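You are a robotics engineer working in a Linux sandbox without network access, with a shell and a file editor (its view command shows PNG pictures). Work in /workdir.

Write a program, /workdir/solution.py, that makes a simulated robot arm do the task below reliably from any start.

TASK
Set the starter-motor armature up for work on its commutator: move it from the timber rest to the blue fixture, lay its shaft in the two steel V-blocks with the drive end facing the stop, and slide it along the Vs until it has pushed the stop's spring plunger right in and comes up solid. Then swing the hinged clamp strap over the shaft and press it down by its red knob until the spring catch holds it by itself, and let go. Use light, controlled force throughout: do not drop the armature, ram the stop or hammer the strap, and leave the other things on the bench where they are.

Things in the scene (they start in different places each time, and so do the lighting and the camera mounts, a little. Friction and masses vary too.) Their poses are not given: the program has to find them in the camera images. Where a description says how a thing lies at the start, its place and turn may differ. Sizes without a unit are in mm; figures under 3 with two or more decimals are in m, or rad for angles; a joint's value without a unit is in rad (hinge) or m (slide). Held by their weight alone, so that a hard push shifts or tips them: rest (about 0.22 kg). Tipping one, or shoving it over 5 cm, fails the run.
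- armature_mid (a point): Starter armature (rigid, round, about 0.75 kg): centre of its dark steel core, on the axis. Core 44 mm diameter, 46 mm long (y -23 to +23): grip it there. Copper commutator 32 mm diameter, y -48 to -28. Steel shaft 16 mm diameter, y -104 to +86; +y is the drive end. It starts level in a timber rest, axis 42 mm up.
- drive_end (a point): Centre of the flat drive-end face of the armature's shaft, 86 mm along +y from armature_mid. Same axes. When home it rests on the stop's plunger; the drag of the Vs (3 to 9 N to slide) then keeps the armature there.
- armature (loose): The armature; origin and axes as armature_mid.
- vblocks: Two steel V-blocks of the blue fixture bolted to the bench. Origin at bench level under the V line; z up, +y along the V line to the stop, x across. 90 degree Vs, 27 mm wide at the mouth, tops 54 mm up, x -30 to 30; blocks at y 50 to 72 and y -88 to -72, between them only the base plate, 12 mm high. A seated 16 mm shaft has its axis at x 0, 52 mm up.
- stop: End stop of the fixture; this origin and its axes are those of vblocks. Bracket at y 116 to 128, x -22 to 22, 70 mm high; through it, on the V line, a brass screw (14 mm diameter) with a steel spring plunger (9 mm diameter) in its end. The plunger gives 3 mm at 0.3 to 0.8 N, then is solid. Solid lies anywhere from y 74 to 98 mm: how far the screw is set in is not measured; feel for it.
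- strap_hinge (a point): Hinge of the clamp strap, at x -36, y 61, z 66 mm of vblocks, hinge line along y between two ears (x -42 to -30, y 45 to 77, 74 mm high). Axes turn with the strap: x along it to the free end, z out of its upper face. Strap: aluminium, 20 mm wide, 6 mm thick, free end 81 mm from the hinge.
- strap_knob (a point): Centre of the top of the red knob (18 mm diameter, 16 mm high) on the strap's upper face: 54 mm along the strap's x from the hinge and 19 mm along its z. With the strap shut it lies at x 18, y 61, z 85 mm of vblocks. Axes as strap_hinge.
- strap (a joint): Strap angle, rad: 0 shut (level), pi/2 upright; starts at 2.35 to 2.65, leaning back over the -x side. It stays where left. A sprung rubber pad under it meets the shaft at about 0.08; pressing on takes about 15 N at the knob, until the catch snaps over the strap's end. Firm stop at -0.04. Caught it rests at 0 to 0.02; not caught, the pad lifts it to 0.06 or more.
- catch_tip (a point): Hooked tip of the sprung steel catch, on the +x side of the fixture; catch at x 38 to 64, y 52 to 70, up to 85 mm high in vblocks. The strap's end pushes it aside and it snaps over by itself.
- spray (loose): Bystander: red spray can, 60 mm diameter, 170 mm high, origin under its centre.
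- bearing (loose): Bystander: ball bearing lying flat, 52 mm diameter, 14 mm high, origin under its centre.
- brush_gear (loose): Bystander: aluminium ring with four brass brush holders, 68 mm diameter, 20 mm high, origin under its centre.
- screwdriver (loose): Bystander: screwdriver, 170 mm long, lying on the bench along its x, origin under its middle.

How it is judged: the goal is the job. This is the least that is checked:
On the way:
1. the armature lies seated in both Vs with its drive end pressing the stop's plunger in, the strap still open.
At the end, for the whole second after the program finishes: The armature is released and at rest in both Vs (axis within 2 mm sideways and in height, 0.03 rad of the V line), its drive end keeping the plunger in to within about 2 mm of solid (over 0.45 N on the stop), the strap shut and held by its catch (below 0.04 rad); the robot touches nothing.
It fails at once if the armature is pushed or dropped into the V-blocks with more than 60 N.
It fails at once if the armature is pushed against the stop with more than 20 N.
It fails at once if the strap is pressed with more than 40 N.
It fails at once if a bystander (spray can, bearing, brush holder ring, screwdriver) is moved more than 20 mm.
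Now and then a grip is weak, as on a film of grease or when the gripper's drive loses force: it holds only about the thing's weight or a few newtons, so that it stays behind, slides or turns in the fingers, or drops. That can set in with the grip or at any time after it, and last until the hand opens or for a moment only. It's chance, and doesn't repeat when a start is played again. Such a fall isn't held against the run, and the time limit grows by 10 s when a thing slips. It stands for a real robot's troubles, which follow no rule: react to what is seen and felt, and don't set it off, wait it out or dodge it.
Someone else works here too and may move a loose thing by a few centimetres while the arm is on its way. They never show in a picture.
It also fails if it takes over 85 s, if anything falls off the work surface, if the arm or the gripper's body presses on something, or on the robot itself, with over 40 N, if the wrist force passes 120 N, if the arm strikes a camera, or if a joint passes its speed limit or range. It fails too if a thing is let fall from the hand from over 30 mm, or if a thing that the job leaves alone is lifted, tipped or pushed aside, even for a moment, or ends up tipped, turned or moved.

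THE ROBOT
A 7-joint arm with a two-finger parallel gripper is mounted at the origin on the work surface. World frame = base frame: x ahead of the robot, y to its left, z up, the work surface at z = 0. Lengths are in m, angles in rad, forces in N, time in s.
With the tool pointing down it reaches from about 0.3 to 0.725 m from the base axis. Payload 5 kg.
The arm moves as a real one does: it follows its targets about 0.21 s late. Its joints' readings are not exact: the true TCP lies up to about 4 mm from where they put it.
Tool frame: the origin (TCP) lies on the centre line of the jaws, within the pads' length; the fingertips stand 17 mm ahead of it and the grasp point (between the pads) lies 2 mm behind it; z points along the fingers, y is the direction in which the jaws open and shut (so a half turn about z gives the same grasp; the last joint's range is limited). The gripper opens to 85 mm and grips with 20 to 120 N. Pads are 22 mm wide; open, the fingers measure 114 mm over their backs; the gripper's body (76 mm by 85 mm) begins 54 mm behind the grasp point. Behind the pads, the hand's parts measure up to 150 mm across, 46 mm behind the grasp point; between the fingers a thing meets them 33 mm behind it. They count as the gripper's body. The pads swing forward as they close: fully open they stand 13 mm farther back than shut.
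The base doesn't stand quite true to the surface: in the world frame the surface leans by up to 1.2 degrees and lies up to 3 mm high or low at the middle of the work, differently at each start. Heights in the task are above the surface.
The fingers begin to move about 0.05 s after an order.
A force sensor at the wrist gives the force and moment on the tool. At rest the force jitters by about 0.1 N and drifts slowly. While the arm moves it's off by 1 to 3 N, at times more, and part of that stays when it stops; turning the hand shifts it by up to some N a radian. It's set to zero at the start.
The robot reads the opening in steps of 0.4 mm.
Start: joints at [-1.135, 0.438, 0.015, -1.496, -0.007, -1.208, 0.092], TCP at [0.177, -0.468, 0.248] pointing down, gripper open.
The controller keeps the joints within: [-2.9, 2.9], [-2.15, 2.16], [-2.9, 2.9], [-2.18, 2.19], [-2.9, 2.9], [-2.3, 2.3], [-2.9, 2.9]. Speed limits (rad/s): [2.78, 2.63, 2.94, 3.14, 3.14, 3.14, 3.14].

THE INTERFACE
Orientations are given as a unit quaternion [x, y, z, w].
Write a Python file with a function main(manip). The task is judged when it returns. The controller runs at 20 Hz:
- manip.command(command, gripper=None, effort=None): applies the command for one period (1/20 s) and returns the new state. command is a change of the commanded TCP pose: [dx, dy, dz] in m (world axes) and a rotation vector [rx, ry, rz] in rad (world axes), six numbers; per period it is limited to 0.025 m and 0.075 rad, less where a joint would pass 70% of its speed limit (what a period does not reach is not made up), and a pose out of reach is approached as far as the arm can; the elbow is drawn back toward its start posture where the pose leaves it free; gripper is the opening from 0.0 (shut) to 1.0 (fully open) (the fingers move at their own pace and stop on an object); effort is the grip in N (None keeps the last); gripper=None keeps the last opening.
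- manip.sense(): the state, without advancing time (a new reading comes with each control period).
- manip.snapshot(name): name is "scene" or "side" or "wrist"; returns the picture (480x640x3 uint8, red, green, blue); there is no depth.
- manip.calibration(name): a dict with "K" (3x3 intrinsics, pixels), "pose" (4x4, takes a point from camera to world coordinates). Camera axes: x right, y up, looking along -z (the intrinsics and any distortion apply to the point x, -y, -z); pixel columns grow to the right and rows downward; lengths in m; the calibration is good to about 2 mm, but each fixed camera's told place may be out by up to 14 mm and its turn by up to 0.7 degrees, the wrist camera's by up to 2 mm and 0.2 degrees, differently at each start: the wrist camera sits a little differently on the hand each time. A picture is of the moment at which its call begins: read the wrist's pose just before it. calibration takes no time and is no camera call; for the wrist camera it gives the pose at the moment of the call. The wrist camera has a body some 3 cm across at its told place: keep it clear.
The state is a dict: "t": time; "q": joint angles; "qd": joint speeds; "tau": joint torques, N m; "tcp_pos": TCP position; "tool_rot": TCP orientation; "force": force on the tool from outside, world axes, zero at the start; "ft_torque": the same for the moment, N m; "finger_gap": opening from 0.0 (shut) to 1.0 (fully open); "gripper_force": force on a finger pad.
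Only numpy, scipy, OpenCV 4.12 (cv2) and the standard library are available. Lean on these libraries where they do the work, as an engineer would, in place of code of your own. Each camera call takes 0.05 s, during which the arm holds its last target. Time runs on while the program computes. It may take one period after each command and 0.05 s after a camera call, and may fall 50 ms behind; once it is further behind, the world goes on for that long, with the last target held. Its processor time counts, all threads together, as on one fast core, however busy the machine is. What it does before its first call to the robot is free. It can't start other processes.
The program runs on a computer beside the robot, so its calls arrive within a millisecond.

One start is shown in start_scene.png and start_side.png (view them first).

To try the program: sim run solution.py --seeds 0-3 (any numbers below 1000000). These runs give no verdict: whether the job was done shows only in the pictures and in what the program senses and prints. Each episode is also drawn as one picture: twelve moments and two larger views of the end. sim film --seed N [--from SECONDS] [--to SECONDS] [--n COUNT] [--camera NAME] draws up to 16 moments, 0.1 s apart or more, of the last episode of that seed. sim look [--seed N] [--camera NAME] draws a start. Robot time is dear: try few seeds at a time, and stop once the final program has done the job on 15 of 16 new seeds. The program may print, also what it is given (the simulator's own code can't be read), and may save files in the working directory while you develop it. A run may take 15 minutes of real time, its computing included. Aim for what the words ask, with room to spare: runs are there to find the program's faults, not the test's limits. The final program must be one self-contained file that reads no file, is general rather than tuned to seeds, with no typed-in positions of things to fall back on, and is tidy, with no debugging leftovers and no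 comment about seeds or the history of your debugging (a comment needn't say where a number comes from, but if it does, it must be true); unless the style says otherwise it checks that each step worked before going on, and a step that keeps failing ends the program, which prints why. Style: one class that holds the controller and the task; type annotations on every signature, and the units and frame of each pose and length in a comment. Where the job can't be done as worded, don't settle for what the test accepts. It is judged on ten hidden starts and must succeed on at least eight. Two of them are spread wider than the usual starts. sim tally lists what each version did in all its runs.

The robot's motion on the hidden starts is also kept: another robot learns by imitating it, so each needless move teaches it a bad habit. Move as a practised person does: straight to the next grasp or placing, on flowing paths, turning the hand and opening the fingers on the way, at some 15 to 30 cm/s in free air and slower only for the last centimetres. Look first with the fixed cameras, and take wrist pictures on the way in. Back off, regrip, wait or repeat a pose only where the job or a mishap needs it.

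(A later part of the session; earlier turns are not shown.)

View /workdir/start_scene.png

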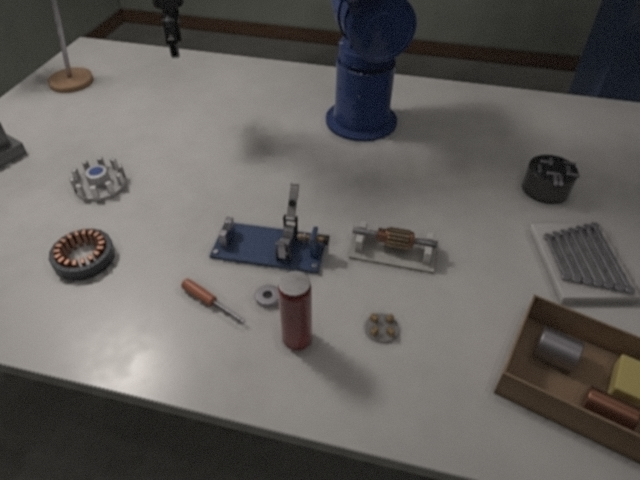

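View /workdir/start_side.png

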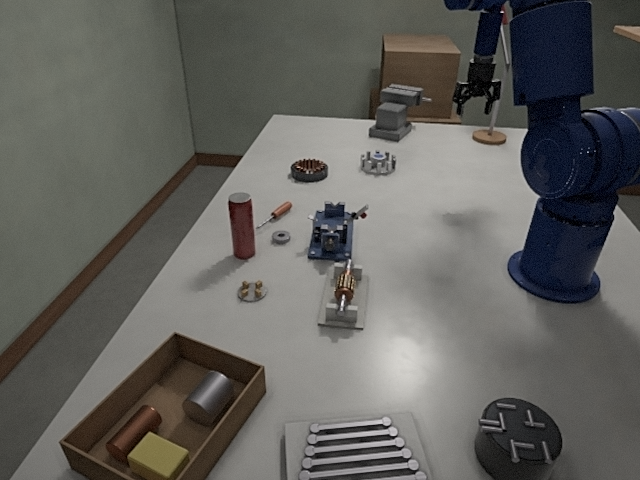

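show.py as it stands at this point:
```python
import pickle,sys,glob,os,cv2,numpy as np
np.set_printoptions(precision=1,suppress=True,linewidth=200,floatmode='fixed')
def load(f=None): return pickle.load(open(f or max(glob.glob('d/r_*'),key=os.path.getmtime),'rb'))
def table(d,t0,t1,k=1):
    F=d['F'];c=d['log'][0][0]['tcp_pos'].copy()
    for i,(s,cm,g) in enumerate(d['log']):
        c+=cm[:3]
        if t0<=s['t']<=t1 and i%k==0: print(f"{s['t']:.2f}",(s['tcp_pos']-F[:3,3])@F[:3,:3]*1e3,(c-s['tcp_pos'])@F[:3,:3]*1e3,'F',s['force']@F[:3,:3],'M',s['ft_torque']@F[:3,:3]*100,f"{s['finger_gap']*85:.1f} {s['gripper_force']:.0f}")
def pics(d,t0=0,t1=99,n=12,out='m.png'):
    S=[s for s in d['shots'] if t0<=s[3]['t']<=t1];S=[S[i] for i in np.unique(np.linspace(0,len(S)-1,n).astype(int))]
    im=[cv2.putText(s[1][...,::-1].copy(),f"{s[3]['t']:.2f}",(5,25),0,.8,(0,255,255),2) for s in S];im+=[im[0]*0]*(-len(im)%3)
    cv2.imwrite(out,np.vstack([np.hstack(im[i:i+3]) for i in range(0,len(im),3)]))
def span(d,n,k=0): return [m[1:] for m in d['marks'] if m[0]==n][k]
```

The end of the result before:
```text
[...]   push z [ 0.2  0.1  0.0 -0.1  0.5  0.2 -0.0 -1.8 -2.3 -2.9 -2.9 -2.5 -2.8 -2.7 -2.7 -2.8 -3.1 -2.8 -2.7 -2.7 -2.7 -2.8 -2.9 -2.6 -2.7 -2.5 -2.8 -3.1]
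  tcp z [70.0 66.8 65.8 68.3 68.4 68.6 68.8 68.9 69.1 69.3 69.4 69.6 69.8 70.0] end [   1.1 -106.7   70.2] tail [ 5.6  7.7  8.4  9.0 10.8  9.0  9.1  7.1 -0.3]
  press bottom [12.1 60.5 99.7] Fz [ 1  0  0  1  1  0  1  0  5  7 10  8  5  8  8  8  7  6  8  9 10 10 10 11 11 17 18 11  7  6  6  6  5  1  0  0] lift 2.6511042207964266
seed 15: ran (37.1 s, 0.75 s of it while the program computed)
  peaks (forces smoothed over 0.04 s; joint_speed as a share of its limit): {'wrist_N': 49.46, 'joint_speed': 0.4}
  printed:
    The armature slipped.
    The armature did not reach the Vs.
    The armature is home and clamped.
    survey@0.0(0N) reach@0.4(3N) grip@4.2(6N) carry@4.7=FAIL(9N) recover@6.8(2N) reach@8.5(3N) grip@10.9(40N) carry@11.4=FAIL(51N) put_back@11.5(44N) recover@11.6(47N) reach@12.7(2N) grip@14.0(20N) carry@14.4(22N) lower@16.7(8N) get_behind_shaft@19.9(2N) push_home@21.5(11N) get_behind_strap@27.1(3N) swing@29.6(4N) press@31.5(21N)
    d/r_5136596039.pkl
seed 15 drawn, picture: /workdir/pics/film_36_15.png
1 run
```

```bash
cd /workdir && python3 -c "
from show import *
d=load('d/r_5062865541.pkl');table(d,21.9,25.0)
print()
d=load('d/r_5136596039.pkl');table(d,10.2,12.0);print('\n'.join(x for x in d['tr'] if 4.5<float(x.split()[0])<20));pics(d,5.5,14.5,15)
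"
```

View /workdir/m.png

```text
21.94 [-38.6  62.1 144.2] [19.8 -1.1 -9.5] F [-0.8  0.6 -0.2] M [14.0 23.9  0.5] -0.0 1
21.99 [-33.2  61.3 143.6] [ 19.3  -0.3 -11.4] F [-0.3  0.8  0.0] M [12.2 19.8  3.0] -0.0 0
22.04 [-27.9  60.9 142.5] [ 18.7   0.1 -13.0] F [-1.3  0.4  0.4] M [ 7.5 19.1  0.9] -0.0 0
22.09 [-22.8  60.8 140.9] [ 17.8   0.2 -14.4] F [-0.3 -0.6 -0.0] M [-2.8 19.2  0.5] 0.0 0
22.14 [-17.8  61.0 138.9] [ 16.2   0.0 -15.1] F [-0.6 -0.3 -0.1] M [-5.5 17.6  0.6] 0.0 0
22.19 [-13.1  61.2 136.5] [ 14.0  -0.2 -15.1] F [-0.6  0.2  0.6] M [-7.8 14.8  0.1] 0.0 0
22.24 [ -8.9  61.3 133.8] [ 11.7  -0.3 -14.6] F [-1.1  0.7  0.6] M [ 0.8 15.2  0.1] 0.0 0
22.29 [ -5.2  61.2 130.8] [  9.6  -0.2 -13.3] F [-0.5  0.4  0.6] M [9.2 1.8 0.6] -0.0 0
22.34 [ -2.2  61.2 127.6] [  7.7  -0.2 -11.4] F [ 0.5 -0.5  1.9] M [-1.3 -5.7  0.1] -0.0 0
22.39 [  0.1  61.3 124.4] [ 6.2 -0.3 -9.2] F [0.7 0.4 1.3] M [-3.3 -5.2  0.3] 0.0 0
22.44 [  1.7  61.3 121.5] [ 4.7 -0.3 -6.5] F [0.2 0.3 0.3] M [-0.4 -6.9 -1.3] 0.0 0
22.49 [  3.0  61.3 119.2] [ 3.6 -0.3 -4.7] F [ 0.2 -0.0  0.4] M [-1.5 -6.4  1.7] 0.0 0
22.54 [  4.0  61.5 117.6] [ 2.8 -0.5 -3.5] F [ 0.8  0.0 -0.0] M [-3.9  0.4 -0.2] 0.0 0
22.59 [  4.8  61.6 116.6] [ 2.1 -0.6 -2.9] F [ 0.2 -0.2 -0.2] M [-2.0  2.5 -0.9] 0.0 0
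22.64 [  5.5  61.8 116.0] [ 1.6 -0.8 -2.7] F [ 0.2 -0.1 -0.3] M [ 0.3  1.3 -0.2] 0.0 0
22.69 [  6.2  61.9 115.6] [ 1.1 -0.9 -2.8] F [ 0.3 -0.3  0.3] M [0.2 0.7 0.3] 0.0 0
22.74 [  6.7  62.0 115.3] [ 0.7 -1.0 -2.9] F [ 0.3  0.2 -0.0] M [ 1.2  0.0 -0.1] 0.0 0
22.79 [  7.2  61.4 114.9] [ 0.4 -0.4 -3.1] F [0.5 0.3 0.0] M [ 4.6 -0.0  0.6] 0.0 0
22.84 [  7.5  60.1 114.6] [ 0.2  0.9 -3.1] F [ 0.1 -0.1  0.0] M [1.9 0.6 0.4] 0.0 0
22.89 [  7.6  58.9 114.1] [ 0.3  2.1 -3.1] F [0.2 0.0 0.2] M [-2.3 -0.4  0.8] 0.0 0
22.94 [  7.3  58.4 113.5] [ 0.7  2.6 -2.9] F [0.3 0.0 0.1] M [-0.3 -0.4  0.3] 0.0 0
22.99 [  7.1  58.2 112.9] [ 1.1  2.8 -2.8] F [ 0.4  0.1 -0.0] M [-1.0 -1.0 -0.2] 0.0 0
23.04 [  6.9  58.5 112.3] [ 1.4  2.5 -2.6] F [ 0.3 -0.3  0.2] M [-2.2 -2.1  0.2] 0.0 0
23.09 [  6.8  59.0 111.7] [ 1.7  2.0 -2.5] F [ 0.1 -0.0  0.7] M [-9.7 -4.1 -1.5] 0.0 0
23.14 [  6.9  59.2 111.3] [ 1.8  1.8 -2.6] F [-0.4 -3.6  7.5] M [-76.7   2.8  -3.7] 0.0 4
23.19 [  7.0  59.2 111.0] [ 1.8  1.7 -2.8] F [-1.2 -3.5  8.6] M [-70.3  19.4  -2.9] 0.0 4
23.24 [  7.1  59.2 110.8] [ 1.8  1.7 -3.0] F [-1.1 -2.7  9.9] M [-54.0  14.8  -1.4] 0.0 5
23.29 [  7.2  59.1 110.5] [ 1.9  1.8 -3.1] F [-1.0 -2.0 12.0] M [-40.2   9.5  -1.1] 0.0 6
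23.34 [  7.4  59.1 110.3] [ 1.9  1.8 -3.3] F [-1.1 -2.1 13.8] M [-41.0  12.0  -2.2] 0.0 7
23.39 [  7.6  59.2 109.9] [ 1.8  1.7 -3.4] F [-4.2 -2.9 16.0] M [-53.9  73.6  -3.7] 0.0 8
23.44 [  7.7  59.1 109.6] [ 1.8  1.7 -3.5] F [-4.5 -1.9 19.5] M [-41.5  71.8  -1.1] 0.0 10
23.49 [  7.9  59.1 109.3] [ 1.7  1.7 -3.7] F [-5.6 -1.6 23.3] M [-32.1  92.9   0.1] 0.0 12
23.54 [  8.0  59.1 109.0] [ 1.6  1.8 -3.9] F [-8.0 -1.1 30.6] M [-22.5 138.5  -0.6] 0.0 16
23.59 [  8.1  59.1 108.9] [ 1.5  1.8 -0.8] F [-11.0  -1.0  36.1] M [-22.5 195.3  -1.5] 0.0 19
23.64 [  8.2  59.1 108.7] [1.5 1.7 0.4] F [-4.9 -1.7 18.7] M [-35.6  86.4  -1.2] 0.0 10
23.69 [  8.2  59.1 108.6] [1.4 1.7 1.5] F [ 0.5 -2.2  6.3] M [-42.5 -12.2  -1.8] 0.0 3
23.74 [  8.3  59.2 108.7] [1.4 1.6 1.9] F [-0.4 -2.4  2.5] M [-41.8   7.5  -1.4] 0.0 1
23.79 [  8.4  59.6 108.8] [1.2 1.2 2.1] F [ 0.1 -0.1  0.2] M [-0.9  1.8 -0.5] 0.0 0
23.84 [  8.7  60.2 109.1] [1.0 0.7 2.3] F [0.1 0.2 0.0] M [1.7 3.5 2.0] 0.0 0
23.89 [  9.0  60.5 109.4] [0.6 0.3 2.3] F [0.2 0.0 0.5] M [ 1.4  0.2 -0.2] 0.0 0
23.94 [  9.4  60.7 109.7] [0.3 0.1 2.4] F [ 0.0 -0.1  0.0] M [-1.9 -1.1  1.5] 0.0 0
23.99 [  9.7  60.8 110.0] [-0.0 -0.0  2.5] F [ 0.0  0.0 -0.0] M [ 0.1 -1.7 -0.7] 0.0 0
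24.04 [  9.9  60.8 110.3] [-0.3 -0.0  2.6] F [ 0.0 -0.0 -0.2] M [-1.2 -0.1  0.3] 0.0 0
24.09 [ 10.2  60.8 110.6] [-0.5 -0.0  2.7] F [ 0.2 -0.0 -0.2] M [-0.0 -0.4 -0.8] 0.0 0
24.14 [ 10.4  60.9 110.8] [-0.8 -0.0  2.9] F [ 0.1  0.2 -0.4] M [-1.1  2.2  0.1] 0.0 0
24.19 [ 10.6  60.9 111.1] [-1.0 -0.1  3.0] F [ 0.3  0.4 -0.2] M [-1.6 -2.3 -0.3] 0.0 0
24.24 [ 10.1  60.8 111.3] [-0.5  0.1  3.2] F [ 0.1 -0.1 -0.1] M [-3.3  0.3  0.1] 0.0 0
24.29 [  9.7  60.7 111.6] [-0.0  0.1  3.4] F [ 0.0  0.1 -0.1] M [-0.2  0.3 -0.6] 0.0 0
24.34 [  9.5  60.6 111.8] [0.2 0.2 3.5] F [-0.1  0.0 -0.0] M [0.1 1.6 0.9] 0.0 0
24.39 [  9.3  60.6 112.0] [0.4 0.2 3.7] F [-0.0  0.1 -0.0] M [-0.1  1.1 -0.1] 0.0 0
24.44 [  9.1  60.5 112.3] [0.5 0.3 3.9] F [ 0.0 -0.0 -0.0] M [-1.0  0.4 -0.1] 0.0 0
24.49 [  9.0  60.5 112.6] [0.7 0.3 3.9] F [ 0.1  0.2 -0.3] M [0.3 0.2 0.7] 0.0 0
24.54 [  9.0  60.5 113.4] [0.6 0.3 3.6] F [ 0.1  0.4 -0.2] M [ 1.2 -0.3 -0.4] 0.0 0
24.59 [  9.2  60.5 114.4] [0.5 0.3 3.0] F [ 0.0  0.1 -0.2] M [ 0.7 -0.0 -2.1] 0.0 0
24.64 [  9.4  60.5 115.4] [0.4 0.3 1.5] F [-0.0 -0.2 -0.1] M [ 0.4 -0.0 -0.4] 0.0 0
24.69 [  9.6  60.5 116.3] [0.3 0.3 0.1] F [-0.1 -0.0 -0.1] M [-0.8  0.4 -1.7] 0.0 0
24.74 [  9.9  60.5 117.0] [ 0.3  0.3 -1.0] F [0.1 0.1 0.1] M [ 0.5 -1.3  0.4] 0.0 0
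24.79 [ 10.0  60.5 117.2] [ 0.2  0.3 -1.7] F [ 0.2  0.1 -0.0] M [-0.8 -0.3 -1.7] 0.0 0
24.84 [ 10.2  60.5 117.4] [ 0.2  0.3 -2.4] F [ 0.1  0.0 -0.3] M [-0.9  0.8 -1.7] 0.0 0
24.89 [ 10.4  60.5 117.6] [ 0.2  0.3 -3.0] F [ 0.1  0.0 -0.0] M [-1.1  1.1 -0.7] 0.0 0
24.94 [ 10.6  60.5 117.8] [ 0.2  0.3 -3.6] F [ 0.3  0.1 -0.1] M [-2.8  1.5 -0.3] 0.0 0
24.99 [ 10.8  60.5 118.0] [ 0.1  0.3 -4.3] F [ 0.3  0.2 -0.0] M [-0.9 -0.2 -0.7] 0.0 0

10.23 [167.4 114.2 121.3] [  7.3  -5.3 -53.3] F [-0.4 -1.7  1.3] M [-2.9  1.9  1.3] 67.9 0
10.28 [170.1 112.2 110.0] [  4.8  -3.9 -50.4] F [-0.5 -1.2  0.4] M [-1.8 -0.6  1.4] 67.9 0
10.33 [172.5 110.7  99.2] [  2.5  -2.7 -46.5] F [-0.1 -0.7 -0.5] M [-1.8  0.4  0.3] 67.9 0
10.43 [176.3 108.9  80.3] [ -1.8  -1.2 -37.8] F [0.6 0.0 0.2] M [ 1.2 -1.3  0.5] 67.9 0
10.48 [176.9 108.5  71.6] [ -2.6  -1.0 -32.9] F [ 0.5 -0.5  0.6] M [-0.8 -1.8 -0.1] 67.9 0
10.53 [176.5 108.2  63.3] [ -2.5  -0.8 -27.6] F [-0.1 -0.5  0.0] M [-0.6 -0.8  1.7] 67.9 0
10.58 [175.7 108.0  55.7] [ -1.8  -0.6 -22.6] F [ 0.1 -0.0  0.2] M [-0.6 -0.7  1.5] 67.9 0
10.63 [175.0 107.8  49.3] [ -1.1  -0.5 -18.2] F [-0.4  0.6 -0.5] M [-0.6  2.1  0.0] 67.9 0
10.73 [174.3 107.5  40.1] [ -0.8  -0.2 -10.9] F [ 0.5 -0.2 -0.1] M [-0.2  2.0  1.3] 67.9 0
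10.78 [174.2 107.4  37.2] [-1.0 -0.1 -8.1] F [ 0.2 -0.2 -0.1] M [0.3 0.7 0.1] 67.9 0
10.83 [174.2 107.3  35.1] [-1.2 -0.1 -5.9] F [ 0.6 -0.2  0.1] M [1.6 1.2 1.2] 67.9 0
10.88 [174.1 107.2  33.6] [-1.0  0.1 -4.4] F [ 0.5 -0.3 -0.1] M [-1.0  1.5  1.4] 67.9 0
10.93 [173.9 107.1  32.5] [-0.9  0.2 -3.4] F [ 0.3 -0.4 -0.1] M [0.3 1.0 2.5] 67.9 0
10.98 [173.7 107.0  31.8] [-0.7  0.3 -2.1] F [ 0.1  0.0 -0.1] M [-0.5  2.1  0.2] 67.9 0
11.03 [173.6 106.9  31.2] [-0.5  0.3 -1.0] F [ 0.1 -0.1 -0.2] M [0.0 0.4 1.1] 62.0 0
11.08 [173.4 107.0  30.7] [-0.3  0.3 -0.0] F [ 0.1 -0.3  0.2] M [ 0.0  0.1 -0.3] 55.0 0
11.13 [173.0 107.2  30.3] [0.0 0.1 0.9] F [-7.9  5.9  5.2] M [117.3 141.9   2.1] 48.0 4
11.18 [172.8 107.4  29.8] [ 0.3 -0.1  1.9] F [ 0.2 -0.3  0.2] M [2.0 1.7 0.3] 45.6 0
11.23 [172.8 107.0  29.6] [0.3 0.3 2.6] F [-1.1  1.8  0.6] M [30.5 21.8 -1.1] 44.1 1
11.28 [172.8 107.1  29.5] [0.3 0.3 3.2] F [-5.1  1.3 22.0] M [ 29.8 107.0   4.7] 42.9 23
11.33 [172.9 107.0  29.5] [0.2 0.3 3.2] F [-15.4   2.8  37.0] M [ 66.5 313.3   4.1] 42.5 43
11.43 [173.0 107.0  29.4] [0.1 0.3 5.0] F [-22.3   2.6  45.4] M [ 68.3 452.8   6.6] 42.5 44
11.48 [172.9 107.1  29.5] [ 0.0 -0.0 -0.1] F [-17.0   1.7  33.4] M [ 50.5 346.5   4.5] 42.5 43
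11.53 [172.8 107.0  29.5] [-1.0  1.1  0.1] F [-11.8   2.8  33.4] M [ 64.2 241.9   6.3] 42.5 42
11.58 [172.8 107.0  29.4] [0.1 0.0 0.1] F [-9.6  4.0 42.3] M [ 83.9 198.6   8.2] 42.5 43
11.63 [172.8 107.0  29.4] [0.1 0.0 0.1] F [-10.4   4.6  45.7] M [ 95.2 212.0   8.1] 42.5 43
11.68 [172.3 107.0  28.6] [0.5 0.0 0.9] F [ 0.3 -0.3  0.6] M [0.6 1.7 1.6] 48.4 0
11.73 [171.8 106.9  27.9] [1.1 0.1 1.6] F [ 0.2 -0.7 -0.4] M [0.1 4.5 0.4] 55.4 0
11.78 [171.5 106.8  27.5] [1.3 0.3 3.8] F [ 0.3 -0.4 -0.4] M [0.5 4.0 0.2] 62.8 0
11.83 [171.4 106.7  27.3] [1.4 0.4 6.7] F [ 0.3 -0.4  0.1] M [-0.3  3.4  1.8] 67.9 0
11.88 [171.6 106.7  27.2] [ 1.3  0.5 10.3] F [ 0.5 -0.5  0.1] M [0.8 1.2 2.4] 67.9 0
11.93 [171.9 106.7  27.7] [ 0.9  0.6 14.4] F [ 0.1 -0.6 -0.4] M [1.3 2.2 0.3] 67.9 0
11.98 [172.8 106.9  29.4] [-0.0  0.5 18.6] F [-0.5 -0.6 -0.1] M [-0.3  1.2  1.6] 67.9 0
4.93 follow 0.99 [ 0.0  0.0  0.0 -0.0 -0.0  0.0]
5.23 follow 0.95 [ 0.0  0.0  0.0 -0.0 -0.0 -0.0]
5.53 follow 0.92 [ 0.0  0.0  0.0 -0.0 -0.0 -0.0]
5.83 follow 0.92 [-0.0 -0.0  0.0  0.0 -0.0 -0.0]
6.13 follow 0.08 [ 0.0 -0.0  0.0  0.0 -0.0 -0.0]
6.43 follow -0.02 [-0.0 -0.0 -0.0  0.0 -0.0 -0.0]
8.83 fix [ 486.7 -230.5    0.5    2.2    0.5 -336.8] [ 0.6  0.5  1.8  8.7 11.2  5.3]
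9.13 fix [ 487.9 -230.6   -0.0    3.8    0.3 -338.4] [ 0.5  0.5  1.5  7.5 11.0  4.3]
9.43 fix [ 488.8 -230.3   -0.2    3.1    0.5 -339.8] [ 0.6  0.4  1.7  6.7 10.7  3.8]
9.73 arm [  700.6  -181.3    11.4     0.0     0.0 -1136.5] rel [ 183.4  116.9   11.4   -2.4   -2.1 -796.6]
9.73 fix [ 489.6 -230.0   -0.5    2.9    0.7 -339.6] [ 0.5  0.4  1.9  6.5 10.6  3.8]
10.03 arm [  700.9  -180.5    10.4     0.0     0.0 -1138.1] rel [ 182.7  117.0   10.8   -2.1   -2.2 -798.6]
10.33 arm [  699.5  -179.9     9.0     0.0     0.0 -1138.2] rel [ 181.2  117.1    9.4   -2.1   -2.2 -798.6]
10.63 arm [  698.6  -179.6    10.1     0.0     0.0 -1141.5] rel [ 180.3  117.1   10.5   -2.1   -2.2 -801.9]
12.73 arm [  699.4  -181.8    13.9     0.0     0.0 -1132.2] rel [ 181.8  115.3   14.3   -2.1   -2.2 -792.7]
13.05 arm [  701.6  -181.8     9.3     0.0     0.0 -1134.4] rel [ 183.8  116.1    9.8   -2.1   -2.2 -794.9]
13.35 arm [  701.0  -181.8     6.2     0.0     0.0 -1136.7] rel [ 183.3  115.8    6.6   -2.1   -2.2 -797.1]
13.65 arm [  700.3  -182.2     9.9     0.0     0.0 -1141.2] rel [ 182.8  115.2   10.3   -2.1   -2.2 -801.6]
14.70 follow 0.98 [ 0.0  0.0  0.0  0.0  0.0 -0.0]
15.00 follow 0.92 [-0.0  0.0  0.0  0.0  0.0 -0.0]
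15.30 follow 0.90 [-0.0 -0.0  0.0  0.0  0.0  0.0]
15.60 follow 0.85 [ 0.0  0.0 -0.0 -0.0 -0.0  0.0]
15.90 follow 0.81 [-0.0 -0.0 -0.0 -0.0 -0.0  0.0]
16.20 follow 0.83 [ 0.0 -0.0 -0.0  0.0 -0.0  0.0]
16.50 follow 0.82 [ 0.0 -0.0 -0.0  0.0 -0.0  0.0]
16.50 fix [ 492.1 -230.6   -2.7    7.1   -2.1 -336.0] [ 0.4  0.3  1.9  6.2 10.0  3.3]
19.90 arm [ 486.2 -249.6   40.3    0.0    0.0 -346.1] rel [  0.8 -19.6  43.2  -7.4   0.9 -10.0]
19.90 fix [ 491.4 -230.2   -9.7   18.0   -2.0 -335.1] [0.2 0.2 0.7 4.8 6.7 2.6]
```

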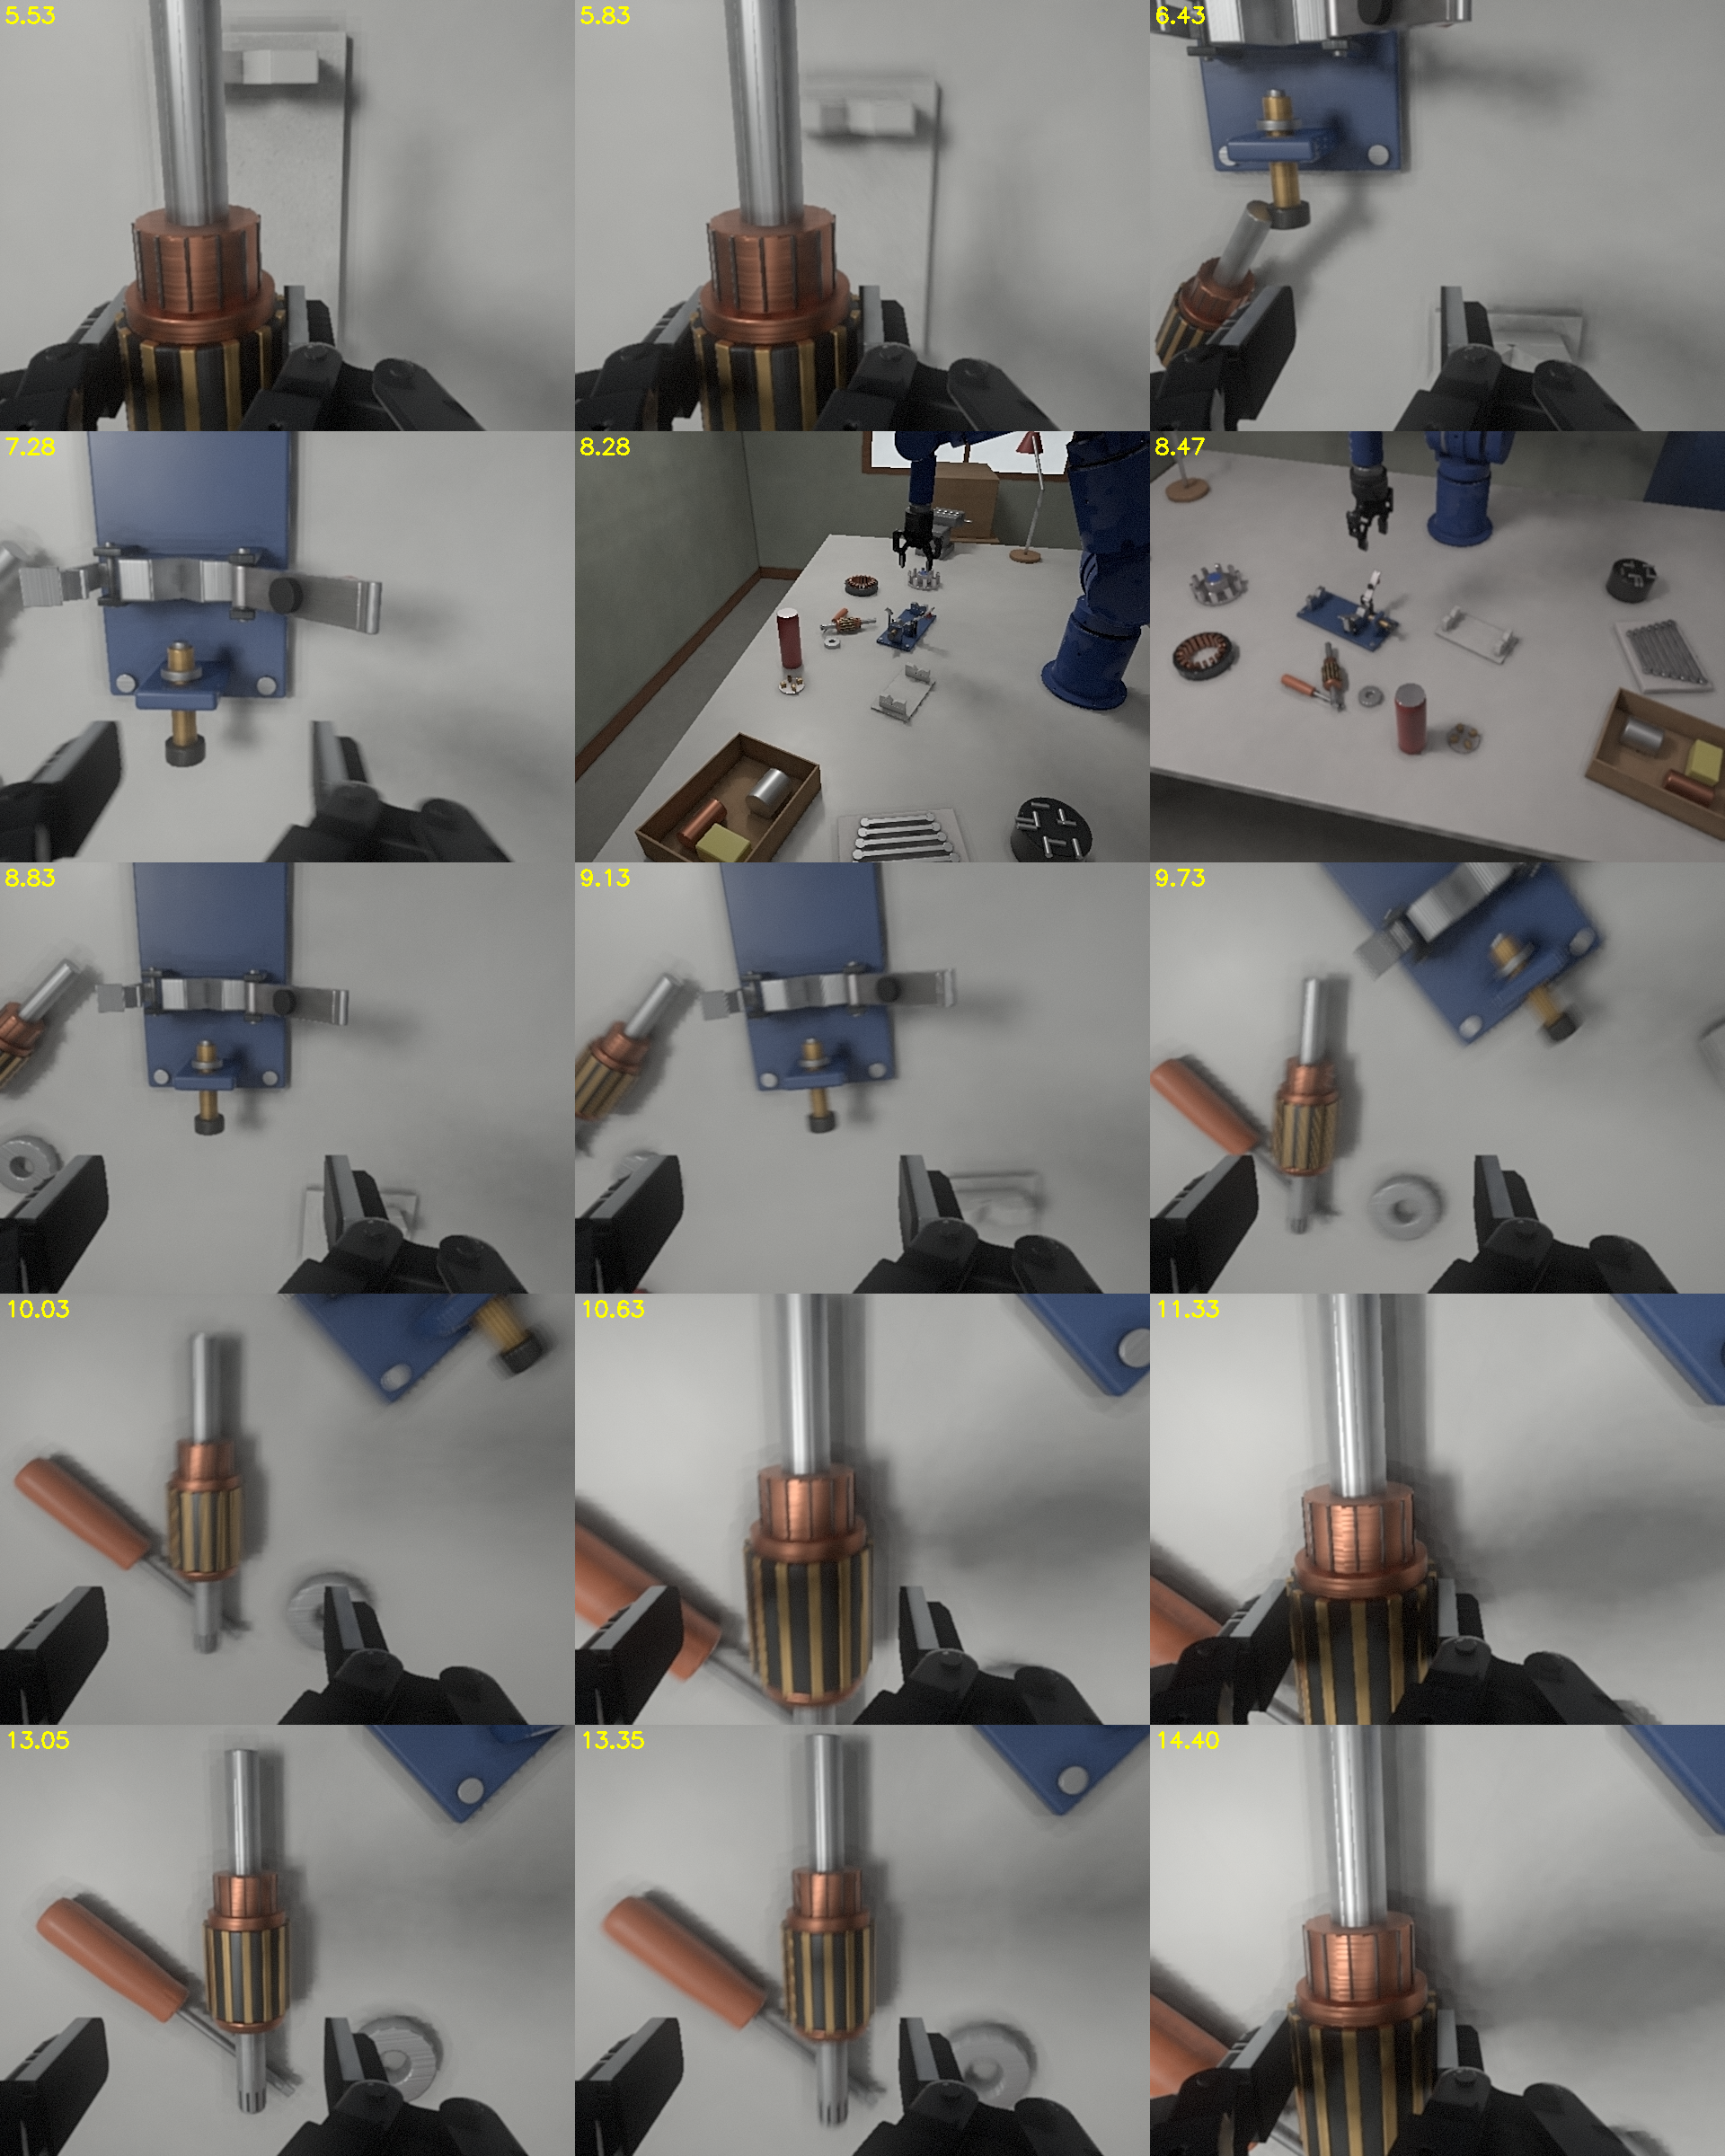

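```bash
cd /workdir && python3 -c "
from show import *
d=load('d/r_5062865541.pkl');table(d,25.0,28.0)
d=load('d/r_5136596039.pkl');print('\n'.join(x for x in d['tr'] if 19<float(x.split()[0])<40))
for f in sorted(glob.glob('d/r_*'),key=os.path.getmtime)[-14:]:
    d=load(f);F=d['F']
    for n,a,b in d['marks']:
        if n=='press':
            L=[s for s,_,_ in d['log'] if a<s['t']<=b];P=(np.array([s['tcp_pos'] for s in L])-F[:3,3])@F[:3,:3]*1e3;W=np.array([s['force'] for s in L])@F[:3,:3]
            i=np.argmax(W[:,2]>3);print(f,P[i]);print('   z',W[i:i+16,2]);print('   x',W[i:i+16,0]);print('   y',W[i:i+16,1]);print('   dz',P[i:i+16,2]-P[i,2])
"
```

```bash
cd /workdir && sim film --seed 14 --from 22.8 --to 26.5 --n 8 --camera wrist
```

```text
25.04 [ 11.0  60.5 118.2] [ 0.1  0.4 -4.9] F [ 0.3  0.1 -0.1] M [-1.2  0.4  0.3] 0.0 0
25.09 [ 11.2  60.4 118.4] [ 0.0  0.4 -5.6] F [ 0.2  0.2 -0.3] M [ 0.0 -0.0 -0.0] 0.0 0
25.14 [ 11.4  60.4 118.6] [-0.0  0.4 -6.2] F [ 0.0 -0.1  0.1] M [-0.5  0.5  0.5] 0.0 0
25.19 [ 11.5  60.4 118.4] [ 0.0  0.5 -6.4] F [ 0.2  0.2 -0.0] M [-0.8  0.2  0.6] 0.0 0
25.24 [ 11.4  60.3 117.6] [ 0.3  0.5 -6.1] F [ 0.1  0.2 -0.3] M [-0.0 -0.4  0.9] 0.0 0
25.29 [ 11.1  60.2 116.3] [ 0.8  0.6 -5.3] F [ 0.4  0.1 -0.3] M [-0.3  1.3 -0.5] 0.0 0
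25.34 [ 10.7  60.1 115.0] [ 1.3  0.7 -4.4] F [ 0.4 -0.3 -0.2] M [ 1.0  0.7 -1.5] 0.0 0
25.39 [ 10.3  60.1 113.6] [ 1.9  0.8 -3.5] F [-0.1 -0.2 -0.8] M [-1.2  1.0  1.1] 0.0 0
25.44 [ 10.0  60.0 112.5] [ 2.3  0.9 -2.9] F [-0.1 -0.4 -0.2] M [-2.2  2.8 -1.9] 0.0 0
25.49 [ 10.5  60.1 111.7] [ 1.9  0.7 -2.5] F [ 0.3 -0.2 -0.6] M [-0.7 -0.6 -1.1] 0.0 0
25.54 [ 11.1  60.2 111.1] [ 1.6  0.6 -2.3] F [ 0.1  0.2 -0.2] M [ 0.4 -0.5  0.6] 0.0 0
25.59 [ 11.4  60.3 110.7] [ 1.4  0.6 -2.3] F [ 0.1 -0.1 -0.3] M [0.2 1.4 1.2] 0.0 0
25.64 [ 11.8  60.3 110.3] [ 1.2  0.5 -2.4] F [-0.2  0.2 -0.1] M [ 0.4  1.0 -0.2] 0.0 0
25.69 [ 12.1  60.3 109.9] [ 1.0  0.5 -2.4] F [0.0 0.0 0.0] M [ 0.4 -0.8  2.5] 0.0 0
25.74 [ 12.3  60.4 109.5] [ 0.9  0.4 -2.5] F [-0.1  0.1  0.1] M [ 0.6 -0.2 -1.8] 0.0 0
25.79 [ 12.5  60.4 109.0] [ 0.9  0.4 -2.5] F [-1.5  0.2  3.3] M [-1.1 25.2  0.7] 0.0 2
25.84 [ 12.7  60.4 108.6] [ 0.9  0.5 -2.6] F [-2.1  0.4  5.4] M [ 3.3 29.5 -0.9] -0.0 3
25.89 [ 12.9  60.4 108.2] [ 0.8  0.4 -2.6] F [-2.7  0.0  5.2] M [-1.5 47.9 -0.0] -0.0 3
25.94 [ 13.0  60.4 107.8] [ 0.8  0.5 -2.6] F [-2.7  0.4  7.1] M [ 4.1 48.2 -0.8] -0.0 4
25.99 [ 13.2  60.4 107.4] [ 0.7  0.5 -2.7] F [-3.0  0.4  7.6] M [ 4.2 51.0  0.8] -0.0 4
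26.04 [ 13.4  60.4 107.0] [ 0.7  0.5 -2.7] F [-3.0  0.3  8.1] M [ 5.9 53.1 -0.1] -0.0 4
26.09 [ 13.5  60.4 106.6] [ 0.6  0.5 -2.8] F [-3.0  0.1  8.4] M [ 3.9 51.6  1.2] -0.0 4
26.14 [ 13.7  60.4 106.2] [ 0.6  0.5 -2.8] F [-2.7  0.3  8.1] M [ 2.5 46.5  0.9] -0.0 4
26.19 [ 13.9  60.4 105.7] [ 0.5  0.5 -2.8] F [-2.3  0.3  7.6] M [ 2.8 40.7  0.7] -0.0 4
26.24 [ 14.0  60.4 105.3] [ 0.5  0.5 -2.8] F [-1.6  0.3  6.8] M [ 0.3 32.7 -1.8] -0.0 3
26.29 [ 14.2  60.4 104.8] [ 0.4  0.5 -2.7] F [-1.1  0.0  6.3] M [ 0.2 26.5  0.0] 0.0 3
26.34 [ 14.3  60.4 104.3] [ 0.4  0.5 -2.5] F [-0.7 -0.1  5.3] M [-2.4 14.2 -1.0] 0.0 3
26.39 [ 14.5  60.4 103.9] [ 0.3  0.5 -2.4] F [-0.9  0.3  8.2] M [ 5.6 20.0 -1.1] 0.0 4
26.44 [ 14.6  60.4 103.6] [ 0.3  0.5 -2.2] F [-1.5  0.3  8.7] M [ 3.0 29.6 -1.7] 0.0 4
26.49 [ 14.7  60.4 103.3] [ 0.2  0.5 -2.1] F [-1.8  0.2  9.2] M [ 4.1 37.0 -1.8] 0.0 5
26.54 [ 14.8  60.4 103.0] [ 0.1  0.5 -2.1] F [-1.9  0.3  9.6] M [ 3.4 39.0 -1.1] 0.0 5
26.59 [ 14.9  60.4 102.8] [ 0.1  0.5 -2.0] F [-1.8  0.4 10.2] M [ 4.9 41.5 -2.5] 0.0 5
26.64 [ 15.0  60.4 102.5] [ 0.1  0.5 -2.0] F [-1.8  0.4 10.3] M [ 6.7 42.4 -0.5] 0.0 5
26.69 [ 15.1  60.4 102.3] [ 0.0  0.5 -2.0] F [-1.9  0.3 10.5] M [ 5.7 45.7 -0.7] 0.0 5
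26.74 [ 15.2  60.4 102.2] [ 0.0  0.5 -2.0] F [-2.1  0.3 10.8] M [ 5.2 44.9 -0.1] 0.0 5
26.79 [ 15.2  60.4 102.0] [-0.0  0.5 -2.0] F [-2.1  0.3 10.9] M [ 6.2 47.7 -0.7] 0.0 5
26.84 [ 15.3  60.4 101.8] [-0.0  0.5 -2.1] F [-2.2  0.3 11.0] M [ 7.4 46.1  0.0] 0.0 6
26.89 [ 15.4  60.3 101.6] [-0.0  0.5 -2.1] F [-3.1  0.5 14.6] M [11.1 58.8 -1.4] 0.0 7
26.94 [ 15.4  60.3 101.5] [-0.1  0.5 -2.2] F [-4.5  0.7 17.6] M [13.6 88.5  1.5] 0.0 9
26.99 [ 15.4  60.3 101.5] [-0.1  0.5  0.8] F [-5.7  0.7 19.5] M [ 14.1 115.8   0.7] 0.0 10
27.04 [ 15.5  60.4 101.5] [-0.1  0.5  1.8] F [-7.2  0.1 17.5] M [  4.5 142.4  -0.4] 0.0 9
27.09 [ 15.5  60.4 101.6] [-0.2  0.4  2.8] F [-8.6 -0.6 15.1] M [-10.9 174.4  -0.8] 0.0 8
27.14 [ 15.5  60.4 101.6] [-0.2  0.4  3.7] F [-10.4  -1.3  13.1] M [-26.3 207.4  -0.3] 0.0 7
27.19 [ 15.7  60.4 101.7] [-0.4  0.4  4.6] F [-8.0 -1.4  9.5] M [-23.9 150.4  -0.1] -0.0 5
27.24 [ 16.1  60.5 102.0] [-0.8  0.3  4.8] F [-5.2 -1.3  6.9] M [-23.3 107.7   0.0] -0.0 3
27.29 [ 16.6  60.7 102.3] [-1.3  0.1  4.9] F [-4.8 -1.5  6.8] M [-26.7 102.5  -0.3] -0.0 3
27.34 [ 17.1  60.8 102.5] [-1.7 -0.0  5.0] F [-4.2 -1.4  6.4] M [-25.2  95.9  -0.3] -0.0 3
27.39 [ 17.0  60.8 102.8] [-1.7 -0.0  5.1] F [-2.5 -0.8  6.6] M [-15.6  56.9   0.2] -0.0 3
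27.44 [ 16.9  60.8 103.0] [-1.6 -0.0  5.3] F [-2.9 -1.0  6.3] M [-21.0  63.1  -1.2] -0.0 3
27.49 [ 16.9  60.8 103.2] [-1.5 -0.0  5.5] F [-2.5 -0.8  6.0] M [-18.8  56.7   0.2] -0.0 3
27.54 [ 16.8  60.8 103.4] [-1.5 -0.0  5.8] F [-2.1 -0.9  6.0] M [-18.8  47.8  -1.2] -0.0 3
27.59 [ 16.7  60.8 103.5] [-1.4 -0.0  6.0] F [-1.6 -0.7  5.9] M [-19.0  41.9  -1.1] -0.0 3
27.64 [ 16.7  60.8 103.6] [-1.3 -0.0  6.3] F [-1.5 -0.8  5.7] M [-17.8  36.2  -1.2] -0.0 3
27.69 [ 16.6  60.8 103.8] [-1.3  0.0  6.5] F [-1.3 -0.8  5.2] M [-16.1  29.0  -0.3] -0.0 3
27.74 [ 16.6  60.8 103.9] [-1.2 -0.0  6.8] F [-1.1 -0.8  5.2] M [-17.2  24.0   0.6] -0.0 3
27.79 [ 16.5  60.8 104.1] [-1.2 -0.0  7.1] F [-0.9 -0.7  4.8] M [-15.1  18.8  -0.8] -0.0 2
27.84 [ 16.5  60.8 104.2] [-1.1 -0.0  7.3] F [ 0.0 -0.5  3.7] M [-14.9  -3.4   0.9] -0.0 2
27.89 [ 16.1  60.8 104.5] [-0.7 -0.0  7.4] F [ 0.3  0.4 -0.4] M [ 1.8 -1.0 -0.3] 0.0 0
27.94 [ 15.4  60.8 105.3] [-0.0 -0.0  7.0] F [-0.4  0.1 -0.3] M [-2.4  1.8 -1.8] 0.0 0
27.99 [ 15.1  60.8 106.6] [0.2 0.0 6.1] F [-0.1  0.2 -0.4] M [-0.5  0.8  0.2] 0.0 0
19.90 arm [ 486.2 -249.6   40.3    0.0    0.0 -346.1] rel [  0.8 -19.6  43.2  -7.4   0.9 -10.0]
19.90 fix [ 491.4 -230.2   -9.7   18.0   -2.0 -335.1] [0.2 0.2 0.7 4.8 6.7 2.6]
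20.20 arm [ 486.2 -249.2   40.3    0.0    0.0 -349.1] rel [  1.3 -18.7  50.3 -18.0  -1.2 -14.1]
20.20 fix [ 491.0 -230.0  -10.2   18.1   -2.3 -334.3] [0.2 0.2 0.7 4.2 5.9 2.4]
20.50 arm [ 486.5 -250.2   41.5    0.0    0.0 -349.6] rel [  2.3 -19.6  52.1 -18.2  -0.8 -15.2]
20.50 fix [ 491.6 -230.9   -9.9   18.4   -2.4 -333.7] [0.2 0.2 0.7 3.9 5.2 2.3]
20.80 fix [ 492.4 -230.5   -9.9   18.4   -1.6 -333.6] [0.3 0.5 0.7 3.9 4.8 2.7]
27.10 fix [ 492.8 -229.1   -9.9   18.7   -1.4 -333.7] [0.4 0.4 0.8 4.0 4.8 3.1]
27.40 fix [ 493.0 -228.9   -9.6   18.7   -1.4 -333.8] [0.4 0.4 0.8 4.1 4.8 3.4]
27.70 fix [ 492.2 -227.5   -9.2   18.5   -1.1 -334.0] [0.4 0.5 0.9 4.2 4.6 3.7]
d/r_4613151883.pkl [  8.5  57.6 112.4]
   z [ 3.4  6.1  7.7  9.3 10.6 12.8 12.6  8.3  4.8  8.6  9.1  9.4  9.2  9.2  8.4  7.8]
   x [-0.2 -0.3 -0.4 -0.5 -1.0 -1.8 -1.7 -1.0  0.2  0.5  0.3  0.2  0.1  0.1  0.6  1.0]
   y [-2.0 -3.7 -4.8 -5.6 -5.1 -4.8 -4.2 -4.4 -3.0 -3.6 -3.1 -2.9 -2.7 -2.7 -2.7 -2.5]
   dz [ 0.0 -0.5 -0.9 -1.3 -1.7 -2.1 -2.4 -2.9 -3.4 -3.9 -4.4 -4.8 -5.2 -5.6 -6.1 -6.6]
d/r_4710512317.pkl [  8.5  58.0 111.4]
   z [ 3.1  6.9  7.5  8.5 10.1 11.1 12.5 14.2 15.9 10.9  7.0  9.8 10.1 10.6 10.2  9.8]
   x [ 1.4  1.9  1.5  1.9  2.7  2.7  2.6  2.0 -0.1  1.4  3.2  3.4  3.2  3.0  2.8  3.0]
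   y [-0.4 -2.6 -4.2 -3.6 -3.0 -2.5 -2.1 -1.9 -3.2 -2.7 -2.7 -2.1 -2.0 -1.9 -2.0 -2.2]
   dz [ 0.0 -0.4 -0.6 -0.9 -1.2 -1.5 -1.8 -2.1 -2.5 -2.9 -3.5 -4.1 -4.6 -5.0 -5.4 -5.9]
d/r_4711068650.pkl [ 10.0  57.6 113.1]
   z [ 6.4  8.1  9.8 11.9 13.9 16.3 19.6 14.0  6.5  8.2  8.7  9.4  9.3  9.1  8.5  8.0]
   x [-2.0 -2.7 -2.8 -2.9 -3.7 -4.3 -5.5 -3.8 -1.0 -0.1 -0.1 -0.0 -0.1 -0.0  0.3  0.7]
   y [-0.2 -1.8 -2.0 -2.7 -3.0 -3.3 -3.5 -3.7 -3.2 -2.4 -2.1 -2.2 -2.3 -2.4 -2.0 -2.3]
   dz [ 0.0 -0.5 -0.9 -1.2 -1.6 -1.9 -2.2 -2.5 -3.1 -3.8 -4.3 -4.8 -5.1 -5.6 -6.0 -6.4]
d/r_4715712273.pkl [  8.4  63.7 113.5]
   z [ 4.1  6.9  8.2  9.4 11.3 12.9 14.8 17.7 17.3 12.7  8.8 11.7 11.9 11.0 11.7 11.2]
   x [-0.8  0.0  0.4  0.7  1.2  0.9  0.6  0.2  0.9  4.5  5.1  7.6  7.3  4.0  5.0  4.9]
   y [2.9 4.9 5.5 6.6 6.5 5.0 4.8 4.8 4.8 4.6 2.9 3.3 3.0 2.0 2.2 2.0]
   dz [ 0.0 -0.4 -0.7 -1.0 -1.4 -1.7 -2.0 -2.2 -2.5 -2.9 -3.3 -3.9 -4.3 -4.7 -5.2 -5.7]
d/r_4717051898.pkl [  8.0  60.3 109.7]
   z [ 4.9  6.5  7.6  9.0 10.7 12.2 14.2 16.1 19.3 15.5  8.1  9.8 10.6 10.9 10.8 10.2]
   x [-0.7 -1.9 -1.9 -1.3 -1.4 -1.6 -1.7 -1.9 -2.9 -1.1 -0.9  1.4  1.8  1.3  1.1  1.3]
   y [-0.4 -0.6 -0.6  0.1  0.3  0.2  0.5  0.4  0.9  0.6 -0.6 -0.7 -0.3 -0.3 -0.4 -0.5]
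   dz [ 0.0 -0.3 -0.5 -0.8 -1.1 -1.4 -1.7 -2.0 -2.2 -2.5 -3.1 -3.8 -4.4 -4.8 -5.2 -5.6]
d/r_4740857734.pkl [ 10.3  59.1 112.3]
   z [ 5.8  6.7  8.4 10.1 11.8 13.9 15.2  9.2  5.3  7.8  8.3  8.7  8.8  8.8  8.3  7.4]
   x [-2.6 -2.6 -2.2 -2.0 -2.1 -3.0 -3.5 -1.8  0.0 -0.1 -0.3 -0.6 -0.5 -0.1 -0.0  0.2]
   y [ 1.1  0.3 -0.5 -1.1 -1.3 -1.6 -1.8 -1.9 -1.2 -0.8 -0.8 -1.0 -0.8 -1.0 -0.9 -0.7]
   dz [ 0.0 -0.5 -0.9 -1.3 -1.6 -2.0 -2.3 -2.7 -3.3 -3.9 -4.3 -4.8 -5.2 -5.6 -6.0 -6.5]
d/r_4932485264.pkl [  6.8  60.3 111.6]
   z [ 4.1  5.1  6.5  8.4  9.9 12.0  8.3  4.8  6.1  7.2  8.1  8.3  8.3  7.7  7.3  6.9]
   x [-2.2 -2.8 -3.9 -4.0 -4.2 -4.9 -3.8 -2.3 -1.8 -1.7 -2.0 -2.2 -2.0 -1.5 -1.2 -0.8]
   y [-1.5 -1.9 -1.8 -1.3 -1.0 -1.1 -1.5 -1.8 -2.0 -1.7 -1.7 -1.6 -1.6 -1.7 -1.8 -1.7]
   dz [ 0.0 -0.5 -0.9 -1.3 -1.6 -2.0 -2.4 -2.9 -3.4 -3.8 -4.2 -4.6 -5.0 -5.4 -5.8 -6.2]
d/r_4951179671.pkl [  8.0  60.0 110.7]
   z [ 5.0  6.1  7.0  8.3 10.1 12.2 14.8 11.3  6.4  7.3  8.4  8.9  8.9  8.9  8.5  7.9]
   x [-0.7 -1.9 -2.7 -3.1 -3.5 -4.0 -4.8 -3.8 -1.6 -0.9 -0.8 -1.2 -1.2 -1.1 -0.7 -0.5]
   y [-1.5 -1.4 -1.2 -1.3 -1.4 -1.6 -1.8 -2.3 -2.1 -1.7 -1.2 -1.3 -1.3 -1.3 -1.5 -1.5]
   dz [ 0.0 -0.3 -0.7 -1.1 -1.4 -1.8 -2.1 -2.5 -3.0 -3.5 -4.0 -4.4 -4.8 -5.2 -5.6 -6.0]
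d/r_4952179988.pkl [  7.3  60.6 111.1]
   z [ 5.1  6.4  7.9  9.5 11.3 13.3 16.9 11.1  5.6  8.6  9.1  9.7  9.6  9.1  8.5  7.9]
   x [-1.7 -2.8 -2.9 -3.3 -3.7 -4.1 -4.9 -3.6 -1.7 -1.1 -0.8 -1.1 -1.2 -1.0 -0.6 -0.2]
   y [-1.3 -0.7  0.3  0.6  0.8  0.8  1.1  0.8 -0.1 -0.1 -0.1  0.2  0.2  0.2 -0.2 -0.2]
   dz [ 0.0 -0.4 -0.8 -1.1 -1.5 -1.8 -2.1 -2.5 -3.0 -3.6 -4.1 -4.5 -4.9 -5.3 -5.7 -6.1]
d/r_4954156409.pkl [  6.8  60.6 111.2]
   z [ 3.9  6.9  7.5  9.1 10.9 12.2 13.9 16.1 19.4 16.3  7.6  9.4 10.3 10.7 10.6  9.8]
   x [ 1.3  0.2 -0.4  0.2  0.7  0.4  0.7  0.6 -2.4 -1.2  0.5  1.8  2.1  2.2  2.4  2.6]
   y [-0.8 -0.6 -0.4  0.1 -0.0  0.1  0.2  0.3  1.3  1.2 -0.2 -0.5 -0.5 -0.6 -0.5 -0.4]
   dz [ 0.0 -0.3 -0.5 -0.8 -1.1 -1.3 -1.6 -1.9 -2.2 -2.6 -3.2 -3.9 -4.5 -4.9 -5.3 -5.7]
d/r_4969498342.pkl [  9.0  60.1 110.2]
   z [ 6.1  8.1  9.1 10.9 12.8 15.4 17.6 24.7 22.6 10.6  6.5  9.6 10.7 10.5 10.4  9.6]
   x [ 0.9 -0.0 -0.5 -1.2 -1.7 -2.0 -2.9 -4.9 -4.8 -1.5  0.4  1.5  2.3  1.7  1.4  1.5]
   y [-2.6 -2.8 -2.7 -2.5 -3.0 -3.1 -3.3 -3.5 -4.0 -3.7 -3.0 -1.8 -1.2 -1.6 -2.3 -2.2]
   dz [ 0.0 -0.3 -0.6 -1.0 -1.3 -1.7 -2.0 -2.4 -2.6 -3.1 -3.7 -4.4 -5.0 -5.4 -5.7 -6.1]
d/r_4982021014.pkl [  9.0  59.4 110.8]
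   z [ 5.9  6.7  7.7  9.2 10.8 12.8 12.6  8.7  5.4  8.6  8.9  9.3  9.4  9.2  8.8  7.9]
   x [ 1.5  1.1  0.7  0.1  0.0 -0.4 -0.4  0.5  1.7  2.0  1.5  1.2  1.3  1.4  1.8  1.9]
   y [-3.9 -4.7 -4.5 -4.5 -4.5 -4.5 -4.4 -4.4 -3.9 -3.5 -3.2 -3.5 -3.4 -3.1 -2.8 -2.8]
   dz [ 0.0 -0.3 -0.7 -1.0 -1.4 -1.8 -2.2 -2.6 -3.2 -3.7 -4.1 -4.5 -5.0 -5.4 -5.8 -6.2]
d/r_5062865541.pkl [  6.9  59.2 111.3]
   z [ 7.5  8.6  9.9 12.0 13.8 16.0 19.5 23.3 30.6 36.1 18.7  6.3  2.5  0.2  0.0  0.5]
   x [ -0.4  -1.2  -1.1  -1.0  -1.1  -4.2  -4.5  -5.6  -8.0 -11.0  -4.9   0.5  -0.4   0.1   0.1   0.2]
   y [-3.6 -3.5 -2.7 -2.0 -2.1 -2.9 -1.9 -1.6 -1.1 -1.0 -1.7 -2.2 -2.4 -0.1  0.2  0.0]
   dz [ 0.0 -0.3 -0.5 -0.8 -1.0 -1.4 -1.7 -2.0 -2.3 -2.4 -2.6 -2.7 -2.6 -2.5 -2.2 -1.9]
d/r_5062865541.pkl [ 12.5  60.4 109.0]
   z [3.3 5.4 5.2 7.1 7.6 8.1 8.4 8.1 7.6 6.8 6.3 5.3 8.2 8.7 9.2 9.6]
   x [-1.5 -2.1 -2.7 -2.7 -3.0 -3.0 -3.0 -2.7 -2.3 -1.6 -1.1 -0.7 -0.9 -1.5 -1.8 -1.9]
   y [ 0.2  0.4  0.0  0.4  0.4  0.3  0.1  0.3  0.3  0.3  0.0 -0.1  0.3  0.3  0.2  0.3]
   dz [ 0.0 -0.4 -0.8 -1.2 -1.6 -2.0 -2.4 -2.9 -3.3 -3.8 -4.2 -4.7 -5.1 -5.5 -5.7 -6.0]
d/r_5136596039.pkl [  7.9  60.6 110.2]
   z [ 4.1  5.1  6.0  7.3  9.1 10.4 12.5  8.5  5.4  5.1  7.8  8.2  8.3  8.2  8.1  7.7]
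   x [-2.0 -2.5 -3.2 -3.4 -3.7 -4.3 -4.8 -3.9 -2.5 -1.7 -1.8 -2.0 -2.2 -2.0 -1.8 -1.7]
   y [0.3 0.7 0.8 0.8 1.0 1.3 1.3 0.9 0.5 0.4 0.8 0.8 0.9 0.8 1.0 0.9]
   dz [ 0.0 -0.4 -0.8 -1.2 -1.6 -2.0 -2.3 -2.7 -3.2 -3.8 -4.2 -4.6 -5.0 -5.4 -5.8 -6.2]
```

```text
picture: /workdir/pics/part_2_14.png
```

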